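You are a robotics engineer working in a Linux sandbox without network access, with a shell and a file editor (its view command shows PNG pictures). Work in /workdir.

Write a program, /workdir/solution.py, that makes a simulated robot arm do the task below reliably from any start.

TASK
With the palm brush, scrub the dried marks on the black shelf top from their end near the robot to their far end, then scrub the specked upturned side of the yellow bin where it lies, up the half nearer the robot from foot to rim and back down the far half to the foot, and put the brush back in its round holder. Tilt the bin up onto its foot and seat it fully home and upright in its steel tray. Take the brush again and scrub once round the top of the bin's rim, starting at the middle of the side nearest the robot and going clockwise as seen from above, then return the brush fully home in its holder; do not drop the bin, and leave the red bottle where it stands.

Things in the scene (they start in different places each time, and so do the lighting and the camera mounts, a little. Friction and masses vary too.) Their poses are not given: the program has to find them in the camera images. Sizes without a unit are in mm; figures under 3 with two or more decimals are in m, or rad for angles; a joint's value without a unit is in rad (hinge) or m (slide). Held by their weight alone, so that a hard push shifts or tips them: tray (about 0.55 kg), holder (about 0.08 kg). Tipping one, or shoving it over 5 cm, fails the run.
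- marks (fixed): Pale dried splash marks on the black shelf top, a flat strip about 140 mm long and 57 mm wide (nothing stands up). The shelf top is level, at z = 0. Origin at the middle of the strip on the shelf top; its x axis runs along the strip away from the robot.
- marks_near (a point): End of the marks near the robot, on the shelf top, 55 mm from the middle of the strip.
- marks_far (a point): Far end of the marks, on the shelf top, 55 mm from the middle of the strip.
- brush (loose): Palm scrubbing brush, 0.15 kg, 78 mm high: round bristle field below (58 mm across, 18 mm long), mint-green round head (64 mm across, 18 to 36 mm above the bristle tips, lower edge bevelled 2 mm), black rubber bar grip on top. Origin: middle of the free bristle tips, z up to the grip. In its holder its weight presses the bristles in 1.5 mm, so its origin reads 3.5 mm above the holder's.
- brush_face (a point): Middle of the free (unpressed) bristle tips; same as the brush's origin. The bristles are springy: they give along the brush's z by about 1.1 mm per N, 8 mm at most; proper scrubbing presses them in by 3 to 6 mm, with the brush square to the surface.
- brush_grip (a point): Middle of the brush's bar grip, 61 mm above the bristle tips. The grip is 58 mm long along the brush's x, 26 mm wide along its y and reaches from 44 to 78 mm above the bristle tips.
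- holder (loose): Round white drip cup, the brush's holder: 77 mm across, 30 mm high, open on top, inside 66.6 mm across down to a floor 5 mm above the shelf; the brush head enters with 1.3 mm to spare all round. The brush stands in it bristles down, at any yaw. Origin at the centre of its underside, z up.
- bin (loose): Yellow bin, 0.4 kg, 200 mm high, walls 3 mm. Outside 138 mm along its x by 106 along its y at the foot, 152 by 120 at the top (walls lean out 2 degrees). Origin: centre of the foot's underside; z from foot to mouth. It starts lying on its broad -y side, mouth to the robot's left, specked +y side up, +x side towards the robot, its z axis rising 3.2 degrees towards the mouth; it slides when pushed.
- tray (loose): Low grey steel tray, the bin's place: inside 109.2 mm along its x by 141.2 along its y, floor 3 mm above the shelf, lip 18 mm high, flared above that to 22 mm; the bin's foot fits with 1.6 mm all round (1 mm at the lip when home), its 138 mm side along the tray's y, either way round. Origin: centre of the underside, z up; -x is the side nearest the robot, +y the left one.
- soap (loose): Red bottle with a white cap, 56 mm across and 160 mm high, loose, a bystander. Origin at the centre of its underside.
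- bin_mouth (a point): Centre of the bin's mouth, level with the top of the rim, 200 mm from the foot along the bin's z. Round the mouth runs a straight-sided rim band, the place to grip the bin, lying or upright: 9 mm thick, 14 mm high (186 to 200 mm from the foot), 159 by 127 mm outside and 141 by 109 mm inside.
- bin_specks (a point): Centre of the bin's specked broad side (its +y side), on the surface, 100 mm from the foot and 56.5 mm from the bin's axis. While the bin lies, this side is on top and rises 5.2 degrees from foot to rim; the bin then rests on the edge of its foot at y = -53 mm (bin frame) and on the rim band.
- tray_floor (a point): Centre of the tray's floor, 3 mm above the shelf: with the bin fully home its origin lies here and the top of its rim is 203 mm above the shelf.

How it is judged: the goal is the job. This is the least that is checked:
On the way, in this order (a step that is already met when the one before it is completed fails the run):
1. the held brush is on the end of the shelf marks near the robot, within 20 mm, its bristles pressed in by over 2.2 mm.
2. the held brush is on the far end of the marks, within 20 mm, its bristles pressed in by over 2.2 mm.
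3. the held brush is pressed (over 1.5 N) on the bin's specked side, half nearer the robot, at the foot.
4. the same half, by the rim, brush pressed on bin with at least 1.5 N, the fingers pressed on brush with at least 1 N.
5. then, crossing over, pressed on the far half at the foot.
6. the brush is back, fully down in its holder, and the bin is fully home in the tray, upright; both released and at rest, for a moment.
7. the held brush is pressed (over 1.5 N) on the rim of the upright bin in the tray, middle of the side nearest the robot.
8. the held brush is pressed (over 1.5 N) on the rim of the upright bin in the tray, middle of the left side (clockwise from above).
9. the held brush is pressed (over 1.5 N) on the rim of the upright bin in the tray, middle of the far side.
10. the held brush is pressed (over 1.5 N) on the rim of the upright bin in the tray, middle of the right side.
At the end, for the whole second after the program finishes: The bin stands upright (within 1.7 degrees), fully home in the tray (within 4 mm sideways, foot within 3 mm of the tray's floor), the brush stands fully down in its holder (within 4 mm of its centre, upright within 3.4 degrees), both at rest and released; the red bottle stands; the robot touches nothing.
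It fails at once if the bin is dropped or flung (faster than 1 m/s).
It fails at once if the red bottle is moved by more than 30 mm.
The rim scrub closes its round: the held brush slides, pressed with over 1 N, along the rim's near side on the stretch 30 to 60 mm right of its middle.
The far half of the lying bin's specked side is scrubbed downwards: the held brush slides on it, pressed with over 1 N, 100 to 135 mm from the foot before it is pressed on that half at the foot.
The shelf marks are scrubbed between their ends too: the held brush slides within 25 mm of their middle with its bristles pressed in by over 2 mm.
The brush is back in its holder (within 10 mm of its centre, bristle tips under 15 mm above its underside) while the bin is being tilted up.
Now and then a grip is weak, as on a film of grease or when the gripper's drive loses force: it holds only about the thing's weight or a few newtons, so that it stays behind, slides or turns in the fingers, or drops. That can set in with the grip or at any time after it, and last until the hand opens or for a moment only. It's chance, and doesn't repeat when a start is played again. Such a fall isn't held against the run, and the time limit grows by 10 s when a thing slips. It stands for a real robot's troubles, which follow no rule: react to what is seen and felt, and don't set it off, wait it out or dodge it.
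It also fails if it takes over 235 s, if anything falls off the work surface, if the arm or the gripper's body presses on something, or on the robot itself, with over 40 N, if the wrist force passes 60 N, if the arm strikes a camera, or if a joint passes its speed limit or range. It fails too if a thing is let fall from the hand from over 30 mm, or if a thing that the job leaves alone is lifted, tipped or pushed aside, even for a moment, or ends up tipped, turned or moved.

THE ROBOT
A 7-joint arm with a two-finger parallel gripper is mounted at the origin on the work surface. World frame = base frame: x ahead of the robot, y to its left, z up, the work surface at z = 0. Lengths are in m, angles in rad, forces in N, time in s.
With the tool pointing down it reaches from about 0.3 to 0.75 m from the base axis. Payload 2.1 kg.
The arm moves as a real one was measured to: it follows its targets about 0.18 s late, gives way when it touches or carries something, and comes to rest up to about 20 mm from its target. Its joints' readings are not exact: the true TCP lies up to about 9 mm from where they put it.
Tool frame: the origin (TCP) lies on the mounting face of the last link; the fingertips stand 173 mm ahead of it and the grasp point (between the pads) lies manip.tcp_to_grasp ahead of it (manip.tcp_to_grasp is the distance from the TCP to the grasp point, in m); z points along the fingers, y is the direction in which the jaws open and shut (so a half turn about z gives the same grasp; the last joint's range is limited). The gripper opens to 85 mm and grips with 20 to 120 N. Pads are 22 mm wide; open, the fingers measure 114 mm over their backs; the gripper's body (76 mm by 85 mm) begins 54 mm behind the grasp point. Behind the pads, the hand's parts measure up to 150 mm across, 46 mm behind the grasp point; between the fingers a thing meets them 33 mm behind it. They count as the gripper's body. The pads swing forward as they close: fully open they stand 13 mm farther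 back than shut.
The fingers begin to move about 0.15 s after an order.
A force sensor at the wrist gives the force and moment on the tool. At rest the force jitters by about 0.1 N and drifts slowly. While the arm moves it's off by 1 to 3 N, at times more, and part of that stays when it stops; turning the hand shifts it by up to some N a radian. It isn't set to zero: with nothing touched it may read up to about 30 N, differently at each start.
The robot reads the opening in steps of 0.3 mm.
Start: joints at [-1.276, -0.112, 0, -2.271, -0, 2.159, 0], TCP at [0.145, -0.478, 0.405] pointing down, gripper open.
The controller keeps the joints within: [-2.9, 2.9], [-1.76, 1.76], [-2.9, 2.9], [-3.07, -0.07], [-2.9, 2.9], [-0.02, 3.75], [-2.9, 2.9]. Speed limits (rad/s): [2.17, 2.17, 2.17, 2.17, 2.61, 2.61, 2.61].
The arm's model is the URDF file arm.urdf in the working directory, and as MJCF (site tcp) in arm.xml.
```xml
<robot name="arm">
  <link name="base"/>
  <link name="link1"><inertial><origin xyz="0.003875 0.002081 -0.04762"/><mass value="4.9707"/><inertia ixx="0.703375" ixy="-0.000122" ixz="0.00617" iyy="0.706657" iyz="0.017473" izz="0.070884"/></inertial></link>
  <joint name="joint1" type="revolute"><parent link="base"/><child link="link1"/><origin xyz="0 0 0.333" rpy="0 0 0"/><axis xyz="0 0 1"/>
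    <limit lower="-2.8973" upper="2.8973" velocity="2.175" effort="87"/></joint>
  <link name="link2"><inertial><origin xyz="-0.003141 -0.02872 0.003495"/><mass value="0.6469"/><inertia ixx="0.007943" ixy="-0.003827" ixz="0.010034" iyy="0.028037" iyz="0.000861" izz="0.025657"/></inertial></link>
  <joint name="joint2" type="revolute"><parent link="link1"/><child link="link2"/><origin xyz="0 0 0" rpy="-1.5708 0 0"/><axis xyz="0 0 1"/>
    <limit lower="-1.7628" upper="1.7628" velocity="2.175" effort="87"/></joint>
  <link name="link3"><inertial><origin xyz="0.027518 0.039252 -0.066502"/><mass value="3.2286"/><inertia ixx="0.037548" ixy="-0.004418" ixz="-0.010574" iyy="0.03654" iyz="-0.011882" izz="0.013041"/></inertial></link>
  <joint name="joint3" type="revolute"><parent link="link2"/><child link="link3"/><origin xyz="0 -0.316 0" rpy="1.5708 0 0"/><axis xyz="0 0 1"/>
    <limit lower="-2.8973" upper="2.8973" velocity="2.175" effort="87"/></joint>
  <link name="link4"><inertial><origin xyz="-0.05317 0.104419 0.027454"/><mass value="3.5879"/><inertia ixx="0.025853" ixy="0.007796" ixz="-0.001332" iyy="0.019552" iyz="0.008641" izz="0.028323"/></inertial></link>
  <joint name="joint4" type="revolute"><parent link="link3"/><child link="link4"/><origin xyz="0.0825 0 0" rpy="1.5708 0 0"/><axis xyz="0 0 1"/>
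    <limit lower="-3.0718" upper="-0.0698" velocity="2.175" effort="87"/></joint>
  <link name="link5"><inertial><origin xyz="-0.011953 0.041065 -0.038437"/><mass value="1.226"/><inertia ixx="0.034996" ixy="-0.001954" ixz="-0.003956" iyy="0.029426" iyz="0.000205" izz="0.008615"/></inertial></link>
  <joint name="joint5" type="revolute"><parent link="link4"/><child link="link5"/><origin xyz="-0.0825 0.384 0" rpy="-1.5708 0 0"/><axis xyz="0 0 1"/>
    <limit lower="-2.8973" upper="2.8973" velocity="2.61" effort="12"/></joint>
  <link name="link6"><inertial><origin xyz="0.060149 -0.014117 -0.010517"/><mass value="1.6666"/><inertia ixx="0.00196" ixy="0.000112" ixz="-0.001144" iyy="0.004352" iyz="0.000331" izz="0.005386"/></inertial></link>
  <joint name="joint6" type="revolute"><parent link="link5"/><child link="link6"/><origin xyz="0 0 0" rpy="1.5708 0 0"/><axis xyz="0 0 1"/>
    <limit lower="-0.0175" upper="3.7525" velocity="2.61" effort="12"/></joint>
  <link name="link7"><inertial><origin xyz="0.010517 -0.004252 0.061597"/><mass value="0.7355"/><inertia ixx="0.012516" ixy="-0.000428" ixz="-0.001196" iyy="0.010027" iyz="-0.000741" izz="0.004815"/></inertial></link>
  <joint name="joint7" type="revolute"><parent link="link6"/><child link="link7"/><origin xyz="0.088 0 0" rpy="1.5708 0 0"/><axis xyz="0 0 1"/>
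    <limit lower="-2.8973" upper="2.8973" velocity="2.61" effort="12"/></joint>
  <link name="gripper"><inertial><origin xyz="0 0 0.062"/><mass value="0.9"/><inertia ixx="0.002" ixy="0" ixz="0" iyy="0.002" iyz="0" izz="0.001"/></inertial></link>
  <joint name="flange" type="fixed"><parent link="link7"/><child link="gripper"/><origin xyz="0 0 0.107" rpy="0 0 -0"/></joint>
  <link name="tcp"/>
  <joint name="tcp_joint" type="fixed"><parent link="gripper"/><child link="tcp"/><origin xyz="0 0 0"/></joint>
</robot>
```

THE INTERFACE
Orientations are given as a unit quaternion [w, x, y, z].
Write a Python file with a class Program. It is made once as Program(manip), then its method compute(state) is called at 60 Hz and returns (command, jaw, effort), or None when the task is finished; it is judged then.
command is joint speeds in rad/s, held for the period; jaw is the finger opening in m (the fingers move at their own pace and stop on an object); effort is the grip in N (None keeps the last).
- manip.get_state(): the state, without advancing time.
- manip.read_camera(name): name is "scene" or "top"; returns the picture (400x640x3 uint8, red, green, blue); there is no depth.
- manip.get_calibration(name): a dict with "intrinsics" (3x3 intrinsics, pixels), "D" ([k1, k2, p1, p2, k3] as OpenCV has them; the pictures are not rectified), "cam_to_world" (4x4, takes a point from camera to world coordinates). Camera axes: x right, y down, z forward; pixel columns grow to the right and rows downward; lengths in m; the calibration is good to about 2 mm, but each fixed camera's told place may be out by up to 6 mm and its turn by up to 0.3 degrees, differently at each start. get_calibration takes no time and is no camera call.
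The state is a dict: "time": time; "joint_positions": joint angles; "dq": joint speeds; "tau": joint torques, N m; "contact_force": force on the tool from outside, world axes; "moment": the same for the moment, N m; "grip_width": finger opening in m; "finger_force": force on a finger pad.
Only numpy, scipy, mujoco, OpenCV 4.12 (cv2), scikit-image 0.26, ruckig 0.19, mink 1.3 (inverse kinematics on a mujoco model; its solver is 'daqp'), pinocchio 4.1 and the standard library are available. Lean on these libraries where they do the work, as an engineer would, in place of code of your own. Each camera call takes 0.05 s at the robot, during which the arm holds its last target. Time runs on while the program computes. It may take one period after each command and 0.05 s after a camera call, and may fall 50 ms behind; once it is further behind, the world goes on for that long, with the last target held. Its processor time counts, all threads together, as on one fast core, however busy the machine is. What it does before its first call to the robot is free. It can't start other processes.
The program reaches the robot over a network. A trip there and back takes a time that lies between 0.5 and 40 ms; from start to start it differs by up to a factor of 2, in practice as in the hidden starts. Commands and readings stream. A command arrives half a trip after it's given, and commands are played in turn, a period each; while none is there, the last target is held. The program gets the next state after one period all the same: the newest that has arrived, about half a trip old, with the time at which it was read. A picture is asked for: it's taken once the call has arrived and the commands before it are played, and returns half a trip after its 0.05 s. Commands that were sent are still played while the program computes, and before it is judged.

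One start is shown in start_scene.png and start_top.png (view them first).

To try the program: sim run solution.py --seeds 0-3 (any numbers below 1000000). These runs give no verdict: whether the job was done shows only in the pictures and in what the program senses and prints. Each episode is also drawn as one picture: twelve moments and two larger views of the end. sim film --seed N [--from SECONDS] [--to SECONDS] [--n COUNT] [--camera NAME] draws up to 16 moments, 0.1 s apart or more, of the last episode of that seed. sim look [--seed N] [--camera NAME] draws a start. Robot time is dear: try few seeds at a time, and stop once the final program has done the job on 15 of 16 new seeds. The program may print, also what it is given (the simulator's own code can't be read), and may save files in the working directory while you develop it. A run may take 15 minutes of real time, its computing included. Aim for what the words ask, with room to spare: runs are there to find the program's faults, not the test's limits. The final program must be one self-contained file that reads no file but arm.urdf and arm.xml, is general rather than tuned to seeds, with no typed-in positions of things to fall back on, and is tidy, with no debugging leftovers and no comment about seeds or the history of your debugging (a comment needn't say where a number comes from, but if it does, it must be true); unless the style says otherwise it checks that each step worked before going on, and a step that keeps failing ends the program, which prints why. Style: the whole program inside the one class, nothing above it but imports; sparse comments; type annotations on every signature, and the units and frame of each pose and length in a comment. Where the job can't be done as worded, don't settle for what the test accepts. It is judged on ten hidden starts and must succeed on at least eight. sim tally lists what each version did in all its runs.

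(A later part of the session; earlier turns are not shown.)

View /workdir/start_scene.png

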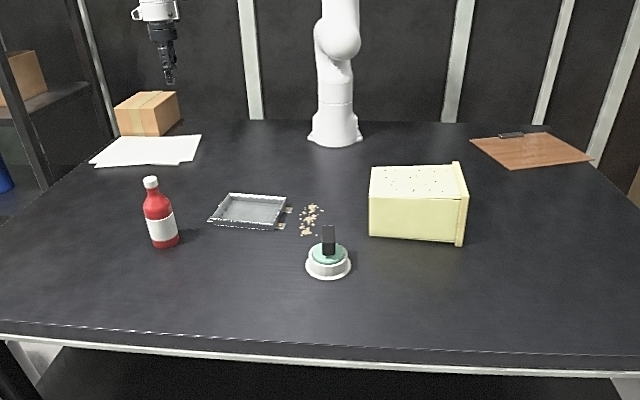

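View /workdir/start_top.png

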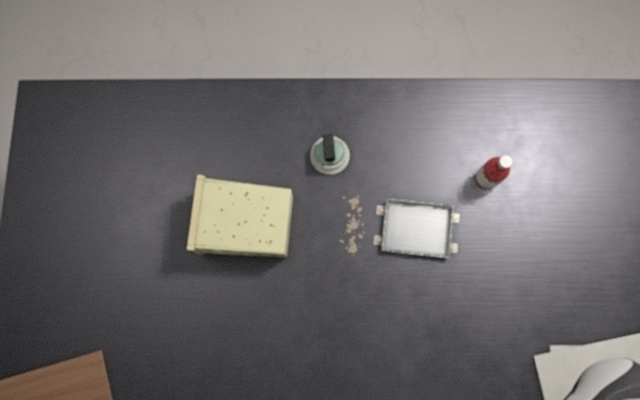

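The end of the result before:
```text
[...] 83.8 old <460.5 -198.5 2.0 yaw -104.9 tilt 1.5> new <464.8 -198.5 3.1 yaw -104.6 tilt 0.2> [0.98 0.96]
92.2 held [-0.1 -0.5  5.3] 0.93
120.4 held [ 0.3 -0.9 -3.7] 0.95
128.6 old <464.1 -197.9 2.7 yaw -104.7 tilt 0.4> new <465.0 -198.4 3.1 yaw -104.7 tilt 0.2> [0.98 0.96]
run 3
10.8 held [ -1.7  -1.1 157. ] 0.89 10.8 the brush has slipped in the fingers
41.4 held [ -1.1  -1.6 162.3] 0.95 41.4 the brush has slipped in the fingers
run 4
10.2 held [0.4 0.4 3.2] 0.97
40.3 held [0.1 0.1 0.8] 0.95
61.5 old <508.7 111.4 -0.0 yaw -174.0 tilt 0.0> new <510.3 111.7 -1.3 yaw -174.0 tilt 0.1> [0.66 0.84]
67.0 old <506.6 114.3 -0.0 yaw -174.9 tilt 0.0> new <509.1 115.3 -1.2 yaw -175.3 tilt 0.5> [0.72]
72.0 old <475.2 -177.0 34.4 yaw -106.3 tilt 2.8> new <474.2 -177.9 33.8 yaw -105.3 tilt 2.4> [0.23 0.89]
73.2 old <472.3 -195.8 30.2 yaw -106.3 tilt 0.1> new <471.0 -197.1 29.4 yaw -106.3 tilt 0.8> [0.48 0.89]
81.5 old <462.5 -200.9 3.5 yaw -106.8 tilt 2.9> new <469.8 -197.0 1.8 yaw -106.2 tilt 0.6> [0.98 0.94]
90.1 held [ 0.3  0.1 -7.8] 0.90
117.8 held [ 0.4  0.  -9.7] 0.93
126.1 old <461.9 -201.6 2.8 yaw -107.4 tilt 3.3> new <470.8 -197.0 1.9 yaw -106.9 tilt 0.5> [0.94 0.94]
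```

```bash
cd /workdir; python3 - <<'E'
s=open('solution.py').read()
a=s.index('    def find_brush(');b=s.index('    def brush_score(')
s=s[:a]+'''    def find_brush(self, views: Views) -> np.ndarray:
        """Pose of the loose brush, whether it stands, leans or lies."""
        middles = {}  # pixels, middle of what shows of the mint head
        for cam, view in views.items():
            mint = cv2.GaussianBlur(view["mint"], (0, 0), 1.5) - np.median(view["mint"])
            if mint.max() > 30:
                middles[cam] = np.argwhere(mint > 0.5 * mint.max()).mean(0)[::-1]
        if "top" not in middles:
            raise self.Trouble("the brush is not in sight")
        ray = np.array([self.on_plane("top", middles["top"], z)[0] for z in np.arange(0.025, 0.26, 0.003)])
        misses = np.linalg.norm(self.project("scene", ray) - middles.get("scene", np.inf), axis=1)
        head, spread = ray[misses.argmin()], (0.008, 0.008, 0.008, 0.15, 0.15, 0.2)
        if misses.min() > 15:
            views, head, spread = {"top": views["top"]}, ray[2], (0.008, 0.008, 0.002, 0.1, 0.1, 0.2)
        slopes = np.vstack([(self.project(cam, head + 0.001 * np.eye(3)) - self.project(cam, head)).T / 0.001 for cam in views])
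        shifts = np.linalg.pinv(slopes * (1, 1, len(views) > 1))  # m per pixel

        def centred(T: np.ndarray) -> np.ndarray:
            drawn = [cv2.moments(np.uint8(self.draw(cam, self.brush_parts, T) == 2)) for cam in views]
            off = [middles[cam] - np.array([m["m10"], m["m01"]]) / m["m00"] for cam, m in zip(views, drawn)]
            return self.pose(shifts @ np.concatenate(off)) @ T

        # Upright, on the side of its bar, and on the end of its bar.
        rests = [(0, 0, 0), (np.radians(114), 0, 0), (0, np.radians(94), 0)]
        guesses = [centred(self.pose(head, (0, 0, yaw)) @ self.pose(turn=rest) @ self.pose((0, 0, -0.027)))
                   for rest in rests for yaw in np.radians(np.arange(0, 360 if any(rest) else 180, 15))]
        score = self.brush_score(views, head)
        guesses = sorted(guesses, key=score)[-4:]
        T = max(guesses + [self.refit(views, self.brush_parts, guess, spread, (5, 3, 2))[0] for guess in guesses], key=score)
        self.note("brush", T, score(T))
        standing = self.support(T)
        return T if standing is None else self.stand_brush(views, standing)

    def stand_brush(self, views: Views, standing: np.ndarray) -> np.ndarray:
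        """The standing brush's pose turned to the yaw in which its bar is seen."""
        turned = [standing @ self.pose(turn=(0, 0, yaw)) for yaw in np.radians(np.arange(0, 180, 6))]
        best = max(turned, key=self.brush_score(views, standing[:3, 3]))
        fitted = self.refit(views, self.brush_parts[2:], best, (0.002, 0.002, 1e-5, 1e-5, 1e-5, 0.1), (3, 2))[0]
        return best @ self.pose(turn=(0, 0, self.yaw(fitted) - self.yaw(best)))

'''+s[b:]
s=s.replace('''            if channel == "bin" and self.tray is not None:
                in_tray = self.apply(np.linalg.inv(self.tray) @ T, points)  # m, tray frame
                visible &= (abs(in_tray) > (0.075, 0.09, 0.024)).any(1)
''','''            if channel == "bin":
                visible &= self.plain_on_bin(cam, T, points)
''')
s=s.replace('''    def steps(self''','''    def plain_on_bin(self, cam: str, T: np.ndarray, points: np.ndarray) -> np.ndarray:
        """Which outline points (m, bin frame) are neither down in the tray nor on a face seen as a mere sliver."""
        x, y = self.FOOT
        faces = np.array([(1, 0, -0.035, x), (-1, 0, -0.035, x), (0, 1, -0.035, y), (0, -1, -0.035, y), (0, 0, -1, 0)])
        eye = self.apply(np.linalg.inv(T), self.eyes[cam][:3, 3])
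        grazing = (faces[:, :3] @ eye - faces[:, 3]) / np.linalg.norm(eye)
        slivers = faces[(grazing > 0.005) & (grazing < 0.08)]
        plain = (abs(points @ slivers[:, :3].T - slivers[:, 3]) > 0.0036).all(1)
        if self.tray is not None:
            plain &= (abs(self.apply(np.linalg.inv(self.tray) @ T, points)) > (0.075, 0.09, 0.024)).any(1)
        return plain

    def steps(self''')
open('solution.py','w').write(s)
E
cd dev; OMP_NUM_THREADS=1 python3 t6.py | grep -v held
```

```text
0 0.4 survey [0.98 1.00 0.96 0.98 1.00 1.00] <500.0  0.4 brush <675.0 -8.7 5.8 yaw -175.6 tilt 2.1> 550.26 0.4 <673.0 -9.4 3.5 yaw 4.8 tilt 0.0> <673.0 -9.4 3.5 yaw -175.2 tilt 0.0> 0.28
1 0.4 survey [0.98 1.00 0.89 0.97 1.00 0.98] <437.6  0.4 brush <667.8 49.7 1.6 yaw 12.7 tilt 3.1> 940.34 0.4 <664.2 48.9 3.5 yaw 12.8 tilt 0.0> <664.2 48.9 3.5 yaw 12.8 tilt 0.0> 0.35
2 0.4 survey [0.97 1.00 1.00 0.99 1.00 0.97] <508.1  0.4 brush <660.5 -2.8 6.2 yaw 95.7 tilt 4.7> 710.69 0.4 <656.4 -3.6 3.5 yaw 95.2 tilt 0.0> <656.4 -3.6 3.5 yaw 94.6 tilt 0.0> 0.34
3 0.4 survey [0.96 1.00 0.96 1.00 1.00 0.92] <452.0  0.4 brush <648.0 -8.6 6.5 yaw 141.6 tilt 2.8> 679.24 0.4 <647.5 -10.1 3.5 yaw 141.5 tilt 0.0> <647.5 -10.1 3.5 yaw 141.3 tilt 0.0> 0.26
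4 0.4 survey [1.00 1.00 0.93 0.98 1.00 0.95] <504.4  0.4 brush <688.8 13.0 1.2 yaw 110.9 tilt 4.3> 1059.83 0.4 <682.9 12.1 3.5 yaw 110.8 tilt 0.0> <682.9 12.1 3.5 yaw 111.0 tilt 0.0> 0.26
5 0.4 survey [0.98 1.00 0.99 0.99 1.00 0.98] <463.3  0.4 brush <685.2 37.0 4.5 yaw 103.9 tilt 4.9> 671.03 0.4 <681.2 35.3 3.5 yaw 104.4 tilt 0.0> <681.2 35.3 3.5 yaw 104.3 tilt 0.0> 0.29
6 0.4 survey [1.00 1.00 0.90 0.94 0.87 0.96] <429.9  0.4 brush <666.9 -2.6 2.2 yaw 152.0 tilt 0.8> 961.43 0.4 <664.5 -3.0 3.5 yaw 152.0 tilt 0.0> <664.5 -3.0 3.5 yaw 151.9 tilt 0.0> 0.26
7 0.4 survey [0.98 1.00 0.96 0.99 1.00 0.96] <507.5  0.4 brush <675.5 43.2 4.0 yaw 25.9 tilt 5.9> 859.70 0.4 <671.2 42.3 3.5 yaw 26.0 tilt 0.0> <671.2 42.3 3.5 yaw 26.1 tilt 0.0> 0.26
8 0.4 survey [1.00 1.00 0.96 0.99 1.00 0.96] <451.7  0.4 brush <661.1 49.4 4.7 yaw 0.3 tilt 1.6> 696.80 0.4 <659.5 50.2 3.5 yaw -0.5 tilt 0.0> <659.5 50.2 3.5 yaw -0.5 tilt 0.0> 0.24
9 0.4 survey [0.93 1.00 0.98 0.98 1.00 0.97] <455.6  0.4 brush <685.7 -2.8 7.3 yaw 78.9 tilt 4.0> 727.04 0.4 <682.5 -5.3 3.5 yaw 73.3 tilt 0.0> <682.5 -5.3 3.5 yaw -106.5 tilt 0.0> 0.26
10 0.4 survey [0.98 1.00 0.91 0.97 1.00 1.00] <440.8  0.4 brush <686.3 -12.0 4.0 yaw 25.5 tilt 1.1> 806.01 0.4 <685.4 -12.1 3.5 yaw 25.9 tilt 0.0> <685.4 -12.1 3.5 yaw 25.9 tilt 0.0> 0.25
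11 0.4 survey [1.00 1.00 0.98 0.98 1.00 0.96] <478.2  0.4 brush <649.5 9.3 2.0 yaw 101.2 tilt 3.0> 1032.58 0.4 <644.9 8.6 3.5 yaw 102.6 tilt 0.0> <644.9 8.6 3.5 yaw 102.6 tilt 0.0> 0.24
12 0.4 survey [1.00 1.00 0.92 0.94 1.00 0.99] <467.3  0.4 brush <658.8 48.1 6.0 yaw 107.5 tilt 5.1> 829.52 0.4 <654.6 49.0 3.5 yaw 108.0 tilt 0.0> <654.6 49.0 3.5 yaw 108.1 tilt 0.0> 0.26
13 0.4 survey [1.00 1.00 0.99 1.00 1.00 1.00] <468.5  0.4 brush <683.4 42.7 4.5 yaw 97.0 tilt 3.9> 952.97 0.4 <680.5 41.3 3.5 yaw 97.2 tilt 0.0> <680.5 41.3 3.5 yaw 97.1 tilt 0.0> 0.23
14 0.4 survey [0.99 1.00 0.91 1.00 1.00 0.97] <444.1  0.4 brush <680.7 1.3 3.8 yaw 49.4 tilt 3.1> 859.11 0.4 <677.8 1.5 3.5 yaw 48.0 tilt 0.0> <677.8 1.5 3.5 yaw 48.3 tilt 0.0> 0.24
15 0.4 survey [0.98 1.00 0.88 1.00 1.00 0.95] <459.3  0.4 brush <678.6 34.1 5.9 yaw 132.9 tilt 6.3> 920.19 0.4 <673.6 34.9 3.5 yaw 135.3 tilt 0.0> <673.6 34.9 3.5 yaw 135.2 tilt 0.0> 0.26
16 0.4 survey [1.00 1.00 0.92 0.96 1.00 0.94] <482.8  0.4 brush <669.6 2.1 6.0 yaw 36.8 tilt 3.5> 662.73 0.4 <669.3 4.3 3.5 yaw 36.7 tilt 0.0> <669.3 4.3 3.5 yaw 36.8 tilt 0.0> 0.25
17 0.4 survey [0.98 1.00 0.98 0.95 1.00 1.00] <474.4  0.4 brush <680.4 -13.4 6.8 yaw 7.8 tilt 2.0> 549.10 0.4 <680.7 -14.3 3.5 yaw 8.0 tilt 0.0> <680.7 -14.3 3.5 yaw 8.2 tilt 0.0> 0.27
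18 0.4 survey [0.99 1.00 0.88 0.90 1.00 0.96] <488.4  0.4 brush <665.0 29.0 2.1 yaw 167.7 tilt 2.6> 1008.83 0.4 <661.3 28.7 3.5 yaw 167.7 tilt 0.0> <661.3 28.7 3.5 yaw 167.7 tilt 0.0> 0.24
19 0.4 survey [1.00 1.00 0.89 0.99 1.00 0.99] <464.0  0.4 brush <666.3 46.2 5.4 yaw 157.1 tilt 6.5> 662.89 0.4 <662.4 47.9 3.5 yaw 162.3 tilt 0.0> <662.4 47.9 3.5 yaw 162.2 tilt 0.0> 0.24
20 0.4 survey [1.00 1.00 0.93 1.00 1.00 0.99] <493.3  0.4 brush <657.3 3.0 3.6 yaw 67.0 tilt 2.9> 1012.08 0.4 <654.0 4.2 3.5 yaw 67.4 tilt 0.0> <654.0 4.2 3.5 yaw 66.8 tilt 0.0> 0.23
21 0.4 survey [0.95 0.98 0.94 1.00 1.00 0.96] <446.8  0.4 brush <680.8 21.0 4.2 yaw 103.2 tilt 2.7> 958.87 0.4 <678.9 20.7 3.5 yaw 102.1 tilt 0.0> <678.9 20.7 3.5 yaw 102.3 tilt 0.0> 0.23
22 0.4 survey [0.97 1.00 0.97 0.99 1.00 0.97] <460.4  0.4 brush <662.4 -12.0 4.8 yaw 55.1 tilt 5.2> 1098.53 0.4 <658.3 -12.6 3.5 yaw 52.3 tilt 0.0> <658.3 -12.6 3.5 yaw 52.6 tilt 0.0> 0.24
23 0.4 survey [0.99 1.00 0.85 1.00 1.00 0.94] <471.5  0.4 brush <677.6 20.3 5.5 yaw 118.7 tilt 4.8> 1037.80 0.4 <673.9 21.1 3.5 yaw 119.7 tilt 0.0> <673.9 21.1 3.5 yaw 119.8 tilt 0.0> 0.24
run 0
62.3 old <502.5 80.5 0.0 yaw -178.4 tilt 0.0> new <509.5 81.2 2.5 yaw -178.6 tilt 2.3> [0.70 0.90]
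67.8 old <501.7 79.9 0.0 yaw -179.4 tilt 0.0> new <504.9 80.6 2.1 yaw -179.6 tilt 0.3> [0.85]
73.1 old <501.5 -245.5 33.7 yaw -111.6 tilt 3.0> new <501.6 -245.9 33.5 yaw -111.1 tilt 2.8> [0.12 0.84]
74.3 old <500.8 -257.5 29.7 yaw -111.8 tilt 0.1> new <501.1 -257.8 29.7 yaw -111.4 tilt 0.2> [0.16 0.90]
83.1 old <497.2 -257.6 1.0 yaw -111.6 tilt 1.7> new <501.6 -258.3 2.1 yaw -111.5 tilt 0.2> [0.96 0.93]
127.1 old <497.0 -257.3 0.9 yaw -111.9 tilt 1.8> new <501.9 -258.0 2.2 yaw -111.9 tilt 0.2> [0.97 0.93]
run 1
63.0 old <433.2 75.9 0.0 yaw 176.3 tilt 0.0> new <437.3 78.4 1.9 yaw 176.7 tilt 1.7> [0.77 0.93]
68.6 old <432.1 75.2 0.0 yaw 175.7 tilt 0.0> new <430.8 78.5 -0.0 yaw 175.4 tilt 0.1> [0.88]
73.5 old <468.9 -181.7 30.1 yaw -104.3 tilt 4.0> new <463.5 -180.4 27.2 yaw -104.5 tilt 3.0> [0.22 0.92]
75.6 old <466.4 -197.6 28.2 yaw -104.7 tilt 0.1> new <460.8 -196.4 25.5 yaw -105.0 tilt 1.5> [0.65 0.94]
83.8 old <460.5 -198.5 2.0 yaw -104.9 tilt 1.5> new <463.2 -194.3 2.9 yaw -104.7 tilt 0.1> [0.98 0.97]
128.6 old <464.1 -197.9 2.7 yaw -104.7 tilt 0.4> new <463.4 -194.1 2.9 yaw -104.8 tilt 0.1> [0.98 0.97]
run 3
run 4
61.5 old <508.7 111.4 -0.0 yaw -174.0 tilt 0.0> new <511.6 111.2 -0.7 yaw -174.0 tilt 0.5> [0.77 0.87]
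67.0 old <506.6 114.3 -0.0 yaw -174.9 tilt 0.0> new <508.6 115.3 -1.4 yaw -175.3 tilt 0.5> [0.72]
72.0 old <475.2 -177.0 34.4 yaw -106.3 tilt 2.8> new <474.6 -178.3 34.0 yaw -105.2 tilt 2.4> [0.23 0.91]
73.2 old <472.3 -195.8 30.2 yaw -106.3 tilt 0.1> new <471.5 -197.5 29.6 yaw -106.3 tilt 0.8> [0.47 0.89]
81.5 old <462.5 -200.9 3.5 yaw -106.8 tilt 2.9> new <469.5 -197.6 1.8 yaw -106.2 tilt 0.6> [0.95 0.93]
126.1 old <461.9 -201.6 2.8 yaw -107.4 tilt 3.3> new <470.7 -197.6 2.0 yaw -106.9 tilt 0.5> [0.92 0.92]
```

```bash
cd /workdir; sed -i 's/\[0.02, 0.02, 0.1\] \* 3 + \[0.003\] \* 12/[0.02, 0.02, 0.1] * 3 + [0.002] * 12/; s/(self.holder, self.BRUSH_HOME, 0.006)/(self.holder, self.BRUSH_HOME, 0.012)/' solution.py
cat > dev/dry.py <<'E'
# kinematic dry run of the bin steps and scrub paths on random layouts, sensing stubbed out
from t5 import *
np.set_printoptions(precision=2,suppress=True,linewidth=200)
B=ns['_Base'];rng=np.random.default_rng(int(sys.argv[1]));U=rng.uniform
class D(B):
    def look(s,*a,**k): return {}
    def refit(s,v,p,g,*a): return g,[1,1]
    def sight_brush(s,*a): return np.zeros(2)
    def sight_bin(s,*a): pass
    def close(s,name,w,o): s.held=name;s.held_width=w;yield
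    def lower(s,d,v,f): yield from s.glide(s.pose((0,0,.003-(s.aim()@s.in_hand)[2,3]))@s.aim())
    def take_stock(s): yield from s.travel(s.down((0.22, -0.4, 0.28), s.WORK_YAW), 0.07)
    def scrub(s,S,c,p,yaw):
        yield from s.carry(s.placing(S,(*c[0],.016),yaw))
        for k in c: yield from s.glide(s.placing(S,(*k,0),yaw),.1)
    def rim_grip(s,*a): return super().rim_grip(*a)
    def pick(s,n,g,*a): s.P.append(round(np.degrees(np.arccos(min(1,-g[2,2]))))); yield from super().pick(n,g,*a)
for n in range(int(sys.argv[2])):
    p=D(M(0));p.P=[];yw=U(-10,20)
    p.bin=p.lying_bin((U(.41,.53),U(.19,.27)),np.radians(yw),1);p.holder=p.pose((U(.64,.69),U(-.02,.055),0));p.tray=p.pose((U(.44,.51),U(-.27,-.17),0),(0,0,np.radians(U(-28,5))))
    p.bottle=np.array([.6,-.36,0]);p.marks=p.pose((.485,U(-.05,0),0),(0,0,U(-.2,.1)));p.brush=p.pose(p.holder[:3,3]+[0,0,.0035],(0,0,U(0,np.pi)))
    Q=[];Z=[];C=[];b0=p.bin[:2,3];msg='ok'
    try:
      for st in (p.scrub_marks,p.scrub_side,p.stow_brush,p.seat_bin,p.scrub_rim,p.stow_brush,p.finish):
        for _ in st():
            p.state=dict(p.state,joint_positions=p.q,dq=np.zeros(7));p.forces.append(np.zeros(3));Q.append(p.q);h=p.aim();Z.append(p.data.xpos[4:,2].min())
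            if p.held=='bin' and h[2,2]<-.99 and len(p.P)==3 and len(Q)%6==0:
                o=p.bin;p.bin=h@p.in_hand;C.append(p.room(p.holder[:3,3],['bin'])[0]-.033);p.bin=o
    except B.Trouble as e: msg=st.__name__+str(e)
    Q=np.array(Q);print(msg,b0,round(yw),p.P,'T%.0f'%(len(Q)/60),Q.min(0),Q.max(0),'v%.2f a%.1f'%(abs(np.diff(Q,axis=0)).max()*60,abs(np.diff(Q,2,axis=0)).max()*3600),'z%.2f'%min(Z),'c%.0f'%(min(C,default=0)*1e3))
E
cd dev; for i in 1 2 3 4; do OMP_NUM_THREADS=1 python3 dry.py $i 12 > /tmp/d$i 2>&1 & done; wait; cat /tmp/d[1-4]
```

```text
ok [0.53 0.1 ] 5 [0, 55, 0, 0] T91 [-1.27 -0.41 -0.04 -2.66 -0.63  1.47 -1.71] [ 0.92  0.78  0.04 -1.49  0.64  2.71  2.65] v1.10 a4.2 z0.15 c32
ok [0.46 0.15] 6 [0, 55, 0, 0] T95 [-1.27 -0.47 -0.05 -2.68 -0.55  1.41 -2.16] [ 1.05  0.78  0.05 -1.48  0.68  2.71  2.28] v1.10 a4.2 z0.15 c75
ok [0.54 0.16] 5 [0, 55, 0, 0] T94 [-1.27 -0.6  -0.05 -2.85 -0.58  1.29 -2.21] [ 0.99  1.01  0.03 -1.07  0.7   2.71  2.61] v1.10 a4.2 z0.15 c31
ok [0.51 0.16] 13 [0, 55, 0, 0] T94 [-1.27 -0.45 -0.05 -2.71 -0.64  1.49 -2.  ] [ 1.05  0.75  0.04 -1.55  0.63  2.71  2.67] v1.10 a4.2 z0.15 c26
ok [0.5  0.13] 15 [0, 55, 0, 0] T94 [-1.27 -0.44 -0.04 -2.7  -0.68  1.58 -1.96] [ 1.04  0.64  0.05 -1.56  0.59  2.71  2.7 ] v1.10 a4.2 z0.15 c56
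ok [0.5  0.16] -8 [0, 47, 0, 0] T93 [-1.27 -0.49 -0.05 -2.75 -0.42  1.26  0.  ] [ 0.9   1.03  0.04 -0.95  0.96  2.71  2.69] v1.13 a4.2 z0.17 c89
ok [0.48 0.15] -4 [0, 55, 0, 0] T92 [-1.27 -0.41 -0.04 -2.66 -0.48  1.2  -1.7 ] [ 0.98  1.05  0.04 -1.    0.77  2.71  2.7 ] v1.10 a4.2 z0.15 c107
ok [0.54 0.16] 18 [0, 55, 0, 0] T95 [-1.27 -0.45 -0.04 -2.71 -0.71  1.56 -2.08] [ 1.04  0.71  0.04 -1.59  0.59  2.71  2.63] v1.10 a4.2 z0.15 c45
ok [0.45 0.14] 1 [0, 55, 0, 0] T95 [-1.27 -0.51 -0.05 -2.75 -0.5   1.36 -2.11] [ 1.02  0.83  0.05 -1.38  0.71  2.71  2.06] v1.10 a4.2 z0.15 c86
ok [0.51 0.12] 12 [0, 55, 0, 0] T93 [-1.27 -0.36 -0.04 -2.63 -0.66  1.54 -1.87] [ 1.    0.68  0.05 -1.53  0.61  2.71  2.68] v1.10 a4.2 z0.15 c40
ok [0.41 0.11] -2 [0, 55, 0, 0] T94 [-1.27 -0.64 -0.05 -2.84 -0.47  1.4  -2.11] [ 0.99  0.74  0.05 -1.55  0.68  2.71  2.03] v1.10 a4.2 z0.15 c154
ok [0.52 0.12] 15 [0, 55, 0, 0] T91 [-1.27 -0.42 -0.05 -2.68 -0.71  1.6  -1.77] [ 1.    0.63  0.05 -1.64  0.58  2.71  2.67] v1.10 a4.2 z0.15 c7
ok [0.44 0.15] -2 [0, 55, 0, 0] T91 [-1.27 -0.53 -0.04 -2.77 -0.46  1.28 -1.59] [ 1.02  0.92  0.04 -1.23  0.75  2.71  2.76] v1.10 a4.2 z0.15 c94
ok [0.45 0.14] -5 [0, 55, 0, 0] T91 [-1.27 -0.52 -0.04 -2.77 -0.45  1.23 -1.7 ] [ 0.97  0.98  0.04 -1.12  0.76  2.71  2.75] v1.10 a4.2 z0.15 c95
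ok [0.53 0.12] 17 [0, 55, 0, 0] T91 [-1.27 -0.27 -0.04 -2.63 -0.74  1.62 -1.64] [ 0.99  0.67  0.05 -1.52  0.56  2.71  2.66] v1.10 a4.2 z0.15 c14
ok [0.51 0.12] 15 [0, 55, 0, 0] T91 [-1.27 -0.46 -0.04 -2.72 -0.71  1.6  -2.07] [ 1.01  0.62  0.05 -1.62  0.58  2.71  2.68] v1.10 a4.2 z0.15 c12
ok [0.47 0.13] 11 [0, 55, 0, 0] T92 [-1.27 -0.51 -0.05 -2.76 -0.61  1.52 -1.79] [ 1.05  0.66  0.05 -1.69  0.62  2.71  2.73] v1.10 a4.2 z0.15 c61
ok [0.51 0.15] 19 [0, 55, 0, 0] T93 [-1.27 -0.51 -0.05 -2.77 -0.72  1.6  -1.98] [ 1.06  0.62  0.05 -1.65  0.57  2.71  2.67] v1.10 a4.2 z0.15 c51
ok [0.45 0.13] -7 [0, 55, 0, 0] T93 [-1.27 -0.54 -0.04 -2.78 -0.44  1.24 -1.8 ] [ 0.95  0.96  0.04 -1.16  0.76  2.71  2.75] v1.13 a4.2 z0.15 c102
ok [0.49 0.13] -3 [0, 55, 0, 0] T91 [-1.27 -0.39 -0.04 -2.64 -0.5   1.26 -1.44] [ 0.95  0.97  0.03 -1.13  0.74  2.71  2.7 ] v1.10 a4.2 z0.15 c48
ok [0.4  0.17] -7 [0, 55, 0, 0] T96 [-1.27 -0.71 -0.05 -2.93 -0.38  1.19 -1.91] [ 1.03  0.99  0.04 -1.09  0.77  2.71  2.68] v1.10 a4.2 z0.15 c148
ok [0.46 0.11] -4 [0, 55, 0, 0] T92 [-1.27 -0.5  -0.04 -2.73 -0.49  1.34 -2.1 ] [ 0.95  0.85  0.04 -1.36  0.72  2.71  2.  ] v1.10 a4.2 z0.15 c94
ok [0.42 0.12] -8 [0, 55, 0, 0] T94 [-1.27 -0.68 -0.05 -2.89 -0.41  1.27 -1.98] [ 0.97  0.89  0.04 -1.27  0.74  2.71  2.06] v1.10 a4.2 z0.15 c143
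ok [0.48 0.12] -2 [0, 55, 0, 0] T90 [-1.27 -0.44 -0.04 -2.7  -0.51  1.33  0.  ] [ 0.95  0.89  0.04 -1.28  0.72  2.71  2.71] v1.10 a4.2 z0.15 c68
ok [0.43 0.15] -7 [0, 55, 0, 0] T94 [-1.27 -0.64 -0.04 -2.87 -0.41  1.19 -1.95] [ 0.99  1.    0.04 -1.08  0.77  2.71  2.1 ] v1.10 a4.2 z0.15 c128
ok [0.47 0.13] 6 [0, 55, 0, 0] T96 [-1.27 -0.54 -0.05 -2.79 -0.56  1.43 -2.18] [ 1.02  0.76  0.05 -1.51  0.67  2.71  2.03] v1.10 a4.2 z0.15 c84
ok [0.45 0.16] -1 [0, 55, 0, 0] T93 [-1.27 -0.51 -0.05 -2.75 -0.46  1.28 -2.03] [ 1.03  0.92  0.04 -1.22  0.75  2.71  2.75] v1.10 a4.2 z0.15 c110
ok [0.47 0.14] 18 [0, 55, 0, 0] T95 [-1.27 -0.46 -0.05 -2.72 -0.67  1.6  -2.32] [ 1.1   0.59  0.06 -1.67  0.58  2.71  2.05] v1.10 a4.2 z0.15 c48
ok [0.51 0.16] 3 [0, 55, 0, 0] T92 [-1.27 -0.37 -0.04 -2.64 -0.54  1.3  -1.61] [ 1.    0.96  0.04 -1.16  0.72  2.71  2.66] v1.10 a4.2 z0.15 c21
ok [0.47 0.12] -2 [0, 55, 0, 0] T95 [-1.27 -0.58 -0.05 -2.83 -0.51  1.34 -2.11] [ 0.95  0.87  0.04 -1.32  0.71  2.71  2.49] v1.18 a4.2 z0.15 c87
ok [0.46 0.17] 16 [0, 55, 0, 0] T94 [-1.27 -0.41 -0.04 -2.67 -0.61  1.52 -1.93] [ 1.13  0.66  0.06 -1.6   0.62  2.71  2.73] v1.10 a4.2 z0.15 c86
ok [0.43 0.16] -4 [0, 55, 0, 0] T92 [-1.27 -0.6  -0.04 -2.83 -0.43  1.24 -2.  ] [ 1.02  0.95  0.04 -1.18  0.76  2.71  2.11] v1.10 a4.2 z0.15 c101
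ok [0.44 0.14] 11 [0, 55, 0, 0] T93 [-1.27 -0.48 -0.04 -2.71 -0.57  1.51 -2.24] [ 1.1   0.64  0.06 -1.66  0.63  2.71  2.08] v1.10 a4.2 z0.15 c91
ok [0.46 0.13] -6 [0, 55, 0, 0] T92 [-1.27 -0.51 -0.05 -2.76 -0.45  1.24 -1.66] [ 0.95  0.96  0.04 -1.14  0.76  2.71  2.75] v1.10 a4.2 z0.15 c122
ok [0.49 0.12] 17 [0, 55, 0, 0] T93 [-1.27 -0.66 -0.05 -2.89 -0.71  1.63 -2.12] [ 1.05  0.59  0.06 -1.66  0.56  2.71  2.72] v1.10 a4.2 z0.15 c30
ok [0.53 0.16] 15 [0, 55, 0, 0] T92 [-1.27 -0.34 -0.04 -2.64 -0.68  1.53 -1.71] [ 1.03  0.72  0.04 -1.55  0.61  2.71  2.65] v1.10 a4.2 z0.15 c50
ok [0.5  0.17] 18 [0, 55, 0, 0] T92 [-1.27 -0.38 -0.04 -2.64 -0.68  1.56 -1.56] [ 1.09  0.67  0.05 -1.69  0.6   2.71  2.67] v1.10 a4.2 z0.15 c32
ok [0.47 0.15] 4 [0, 55, 0, 0] T94 [-1.27 -0.4  -0.04 -2.64 -0.54  1.38 -2.14] [ 1.03  0.83  0.04 -1.39  0.7   2.71  2.06] v1.10 a4.2 z0.15 c99
ok [0.44 0.13] 10 [0, 55, 0, 0] T94 [-1.27 -0.46 -0.04 -2.7  -0.58  1.52 -2.25] [ 1.07  0.64  0.06 -1.63  0.62  2.71  2.04] v1.10 a4.2 z0.15 c91
ok [0.46 0.16] 7 [0, 55, 0, 0] T95 [-1.27 -0.47 -0.05 -2.73 -0.54  1.41 -2.16] [ 1.07  0.78  0.05 -1.48  0.68  2.71  2.1 ] v1.10 a4.2 z0.15 c86
ok [0.43 0.1 ] 1 [0, 55, 0, 0] T94 [-1.27 -0.56 -0.05 -2.77 -0.51  1.44 -2.17] [ 1.    0.71  0.05 -1.5   0.66  2.71  2.01] v1.10 a4.2 z0.15 c143
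ok [0.45 0.11] -2 [0, 55, 0, 0] T93 [-1.27 -0.56 -0.04 -2.81 -0.5   1.37 -2.12] [ 0.97  0.81  0.04 -1.42  0.7   2.71  2.01] v1.10 a4.2 z0.15 c119
ok [0.44 0.16] -7 [0, 55, 0, 0] T96 [-1.27 -0.56 -0.05 -2.81 -0.42  1.15 -1.96] [ 0.99  1.07  0.04 -0.96  0.79  2.71  2.09] v1.12 a4.2 z0.15 c141
ok [0.49 0.15] 11 [0, 55, 0, 0] T91 [-1.27 -0.39 -0.04 -2.65 -0.62  1.49 -1.73] [ 1.04  0.72  0.05 -1.59  0.64  2.71  2.69] v1.10 a4.2 z0.15 c23
ok [0.42 0.09] -8 [0, 55, 0, 0] T94 [-1.27 -0.65 -0.05 -2.86 -0.44  1.34 -2.05] [ 0.93  0.81  0.04 -1.42  0.71  2.71  1.99] v1.23 a4.2 z0.15 c133
ok [0.43 0.1 ] 8 [0, 55, 0, 0] T94 [-1.27 -0.51 -0.05 -2.74 -0.58  1.54 -2.27] [ 1.03  0.64  0.06 -1.58  0.61  2.71  2.25] v1.10 a4.2 z0.15 c112
ok [0.46 0.16] -1 [0, 55, 0, 0] T94 [-1.27 -0.47 -0.05 -2.71 -0.47  1.26 -1.77] [ 1.02  0.96  0.04 -1.16  0.75  2.71  2.73] v1.10 a4.2 z0.15 c113
ok [0.52 0.11] 7 [0, 55, 0, 0] T92 [-1.27 -0.41 -0.04 -2.67 -0.62  1.46 -1.79] [ 0.95  0.78  0.04 -1.49  0.64  2.71  2.66] v1.10 a4.2 z0.15 c30
```

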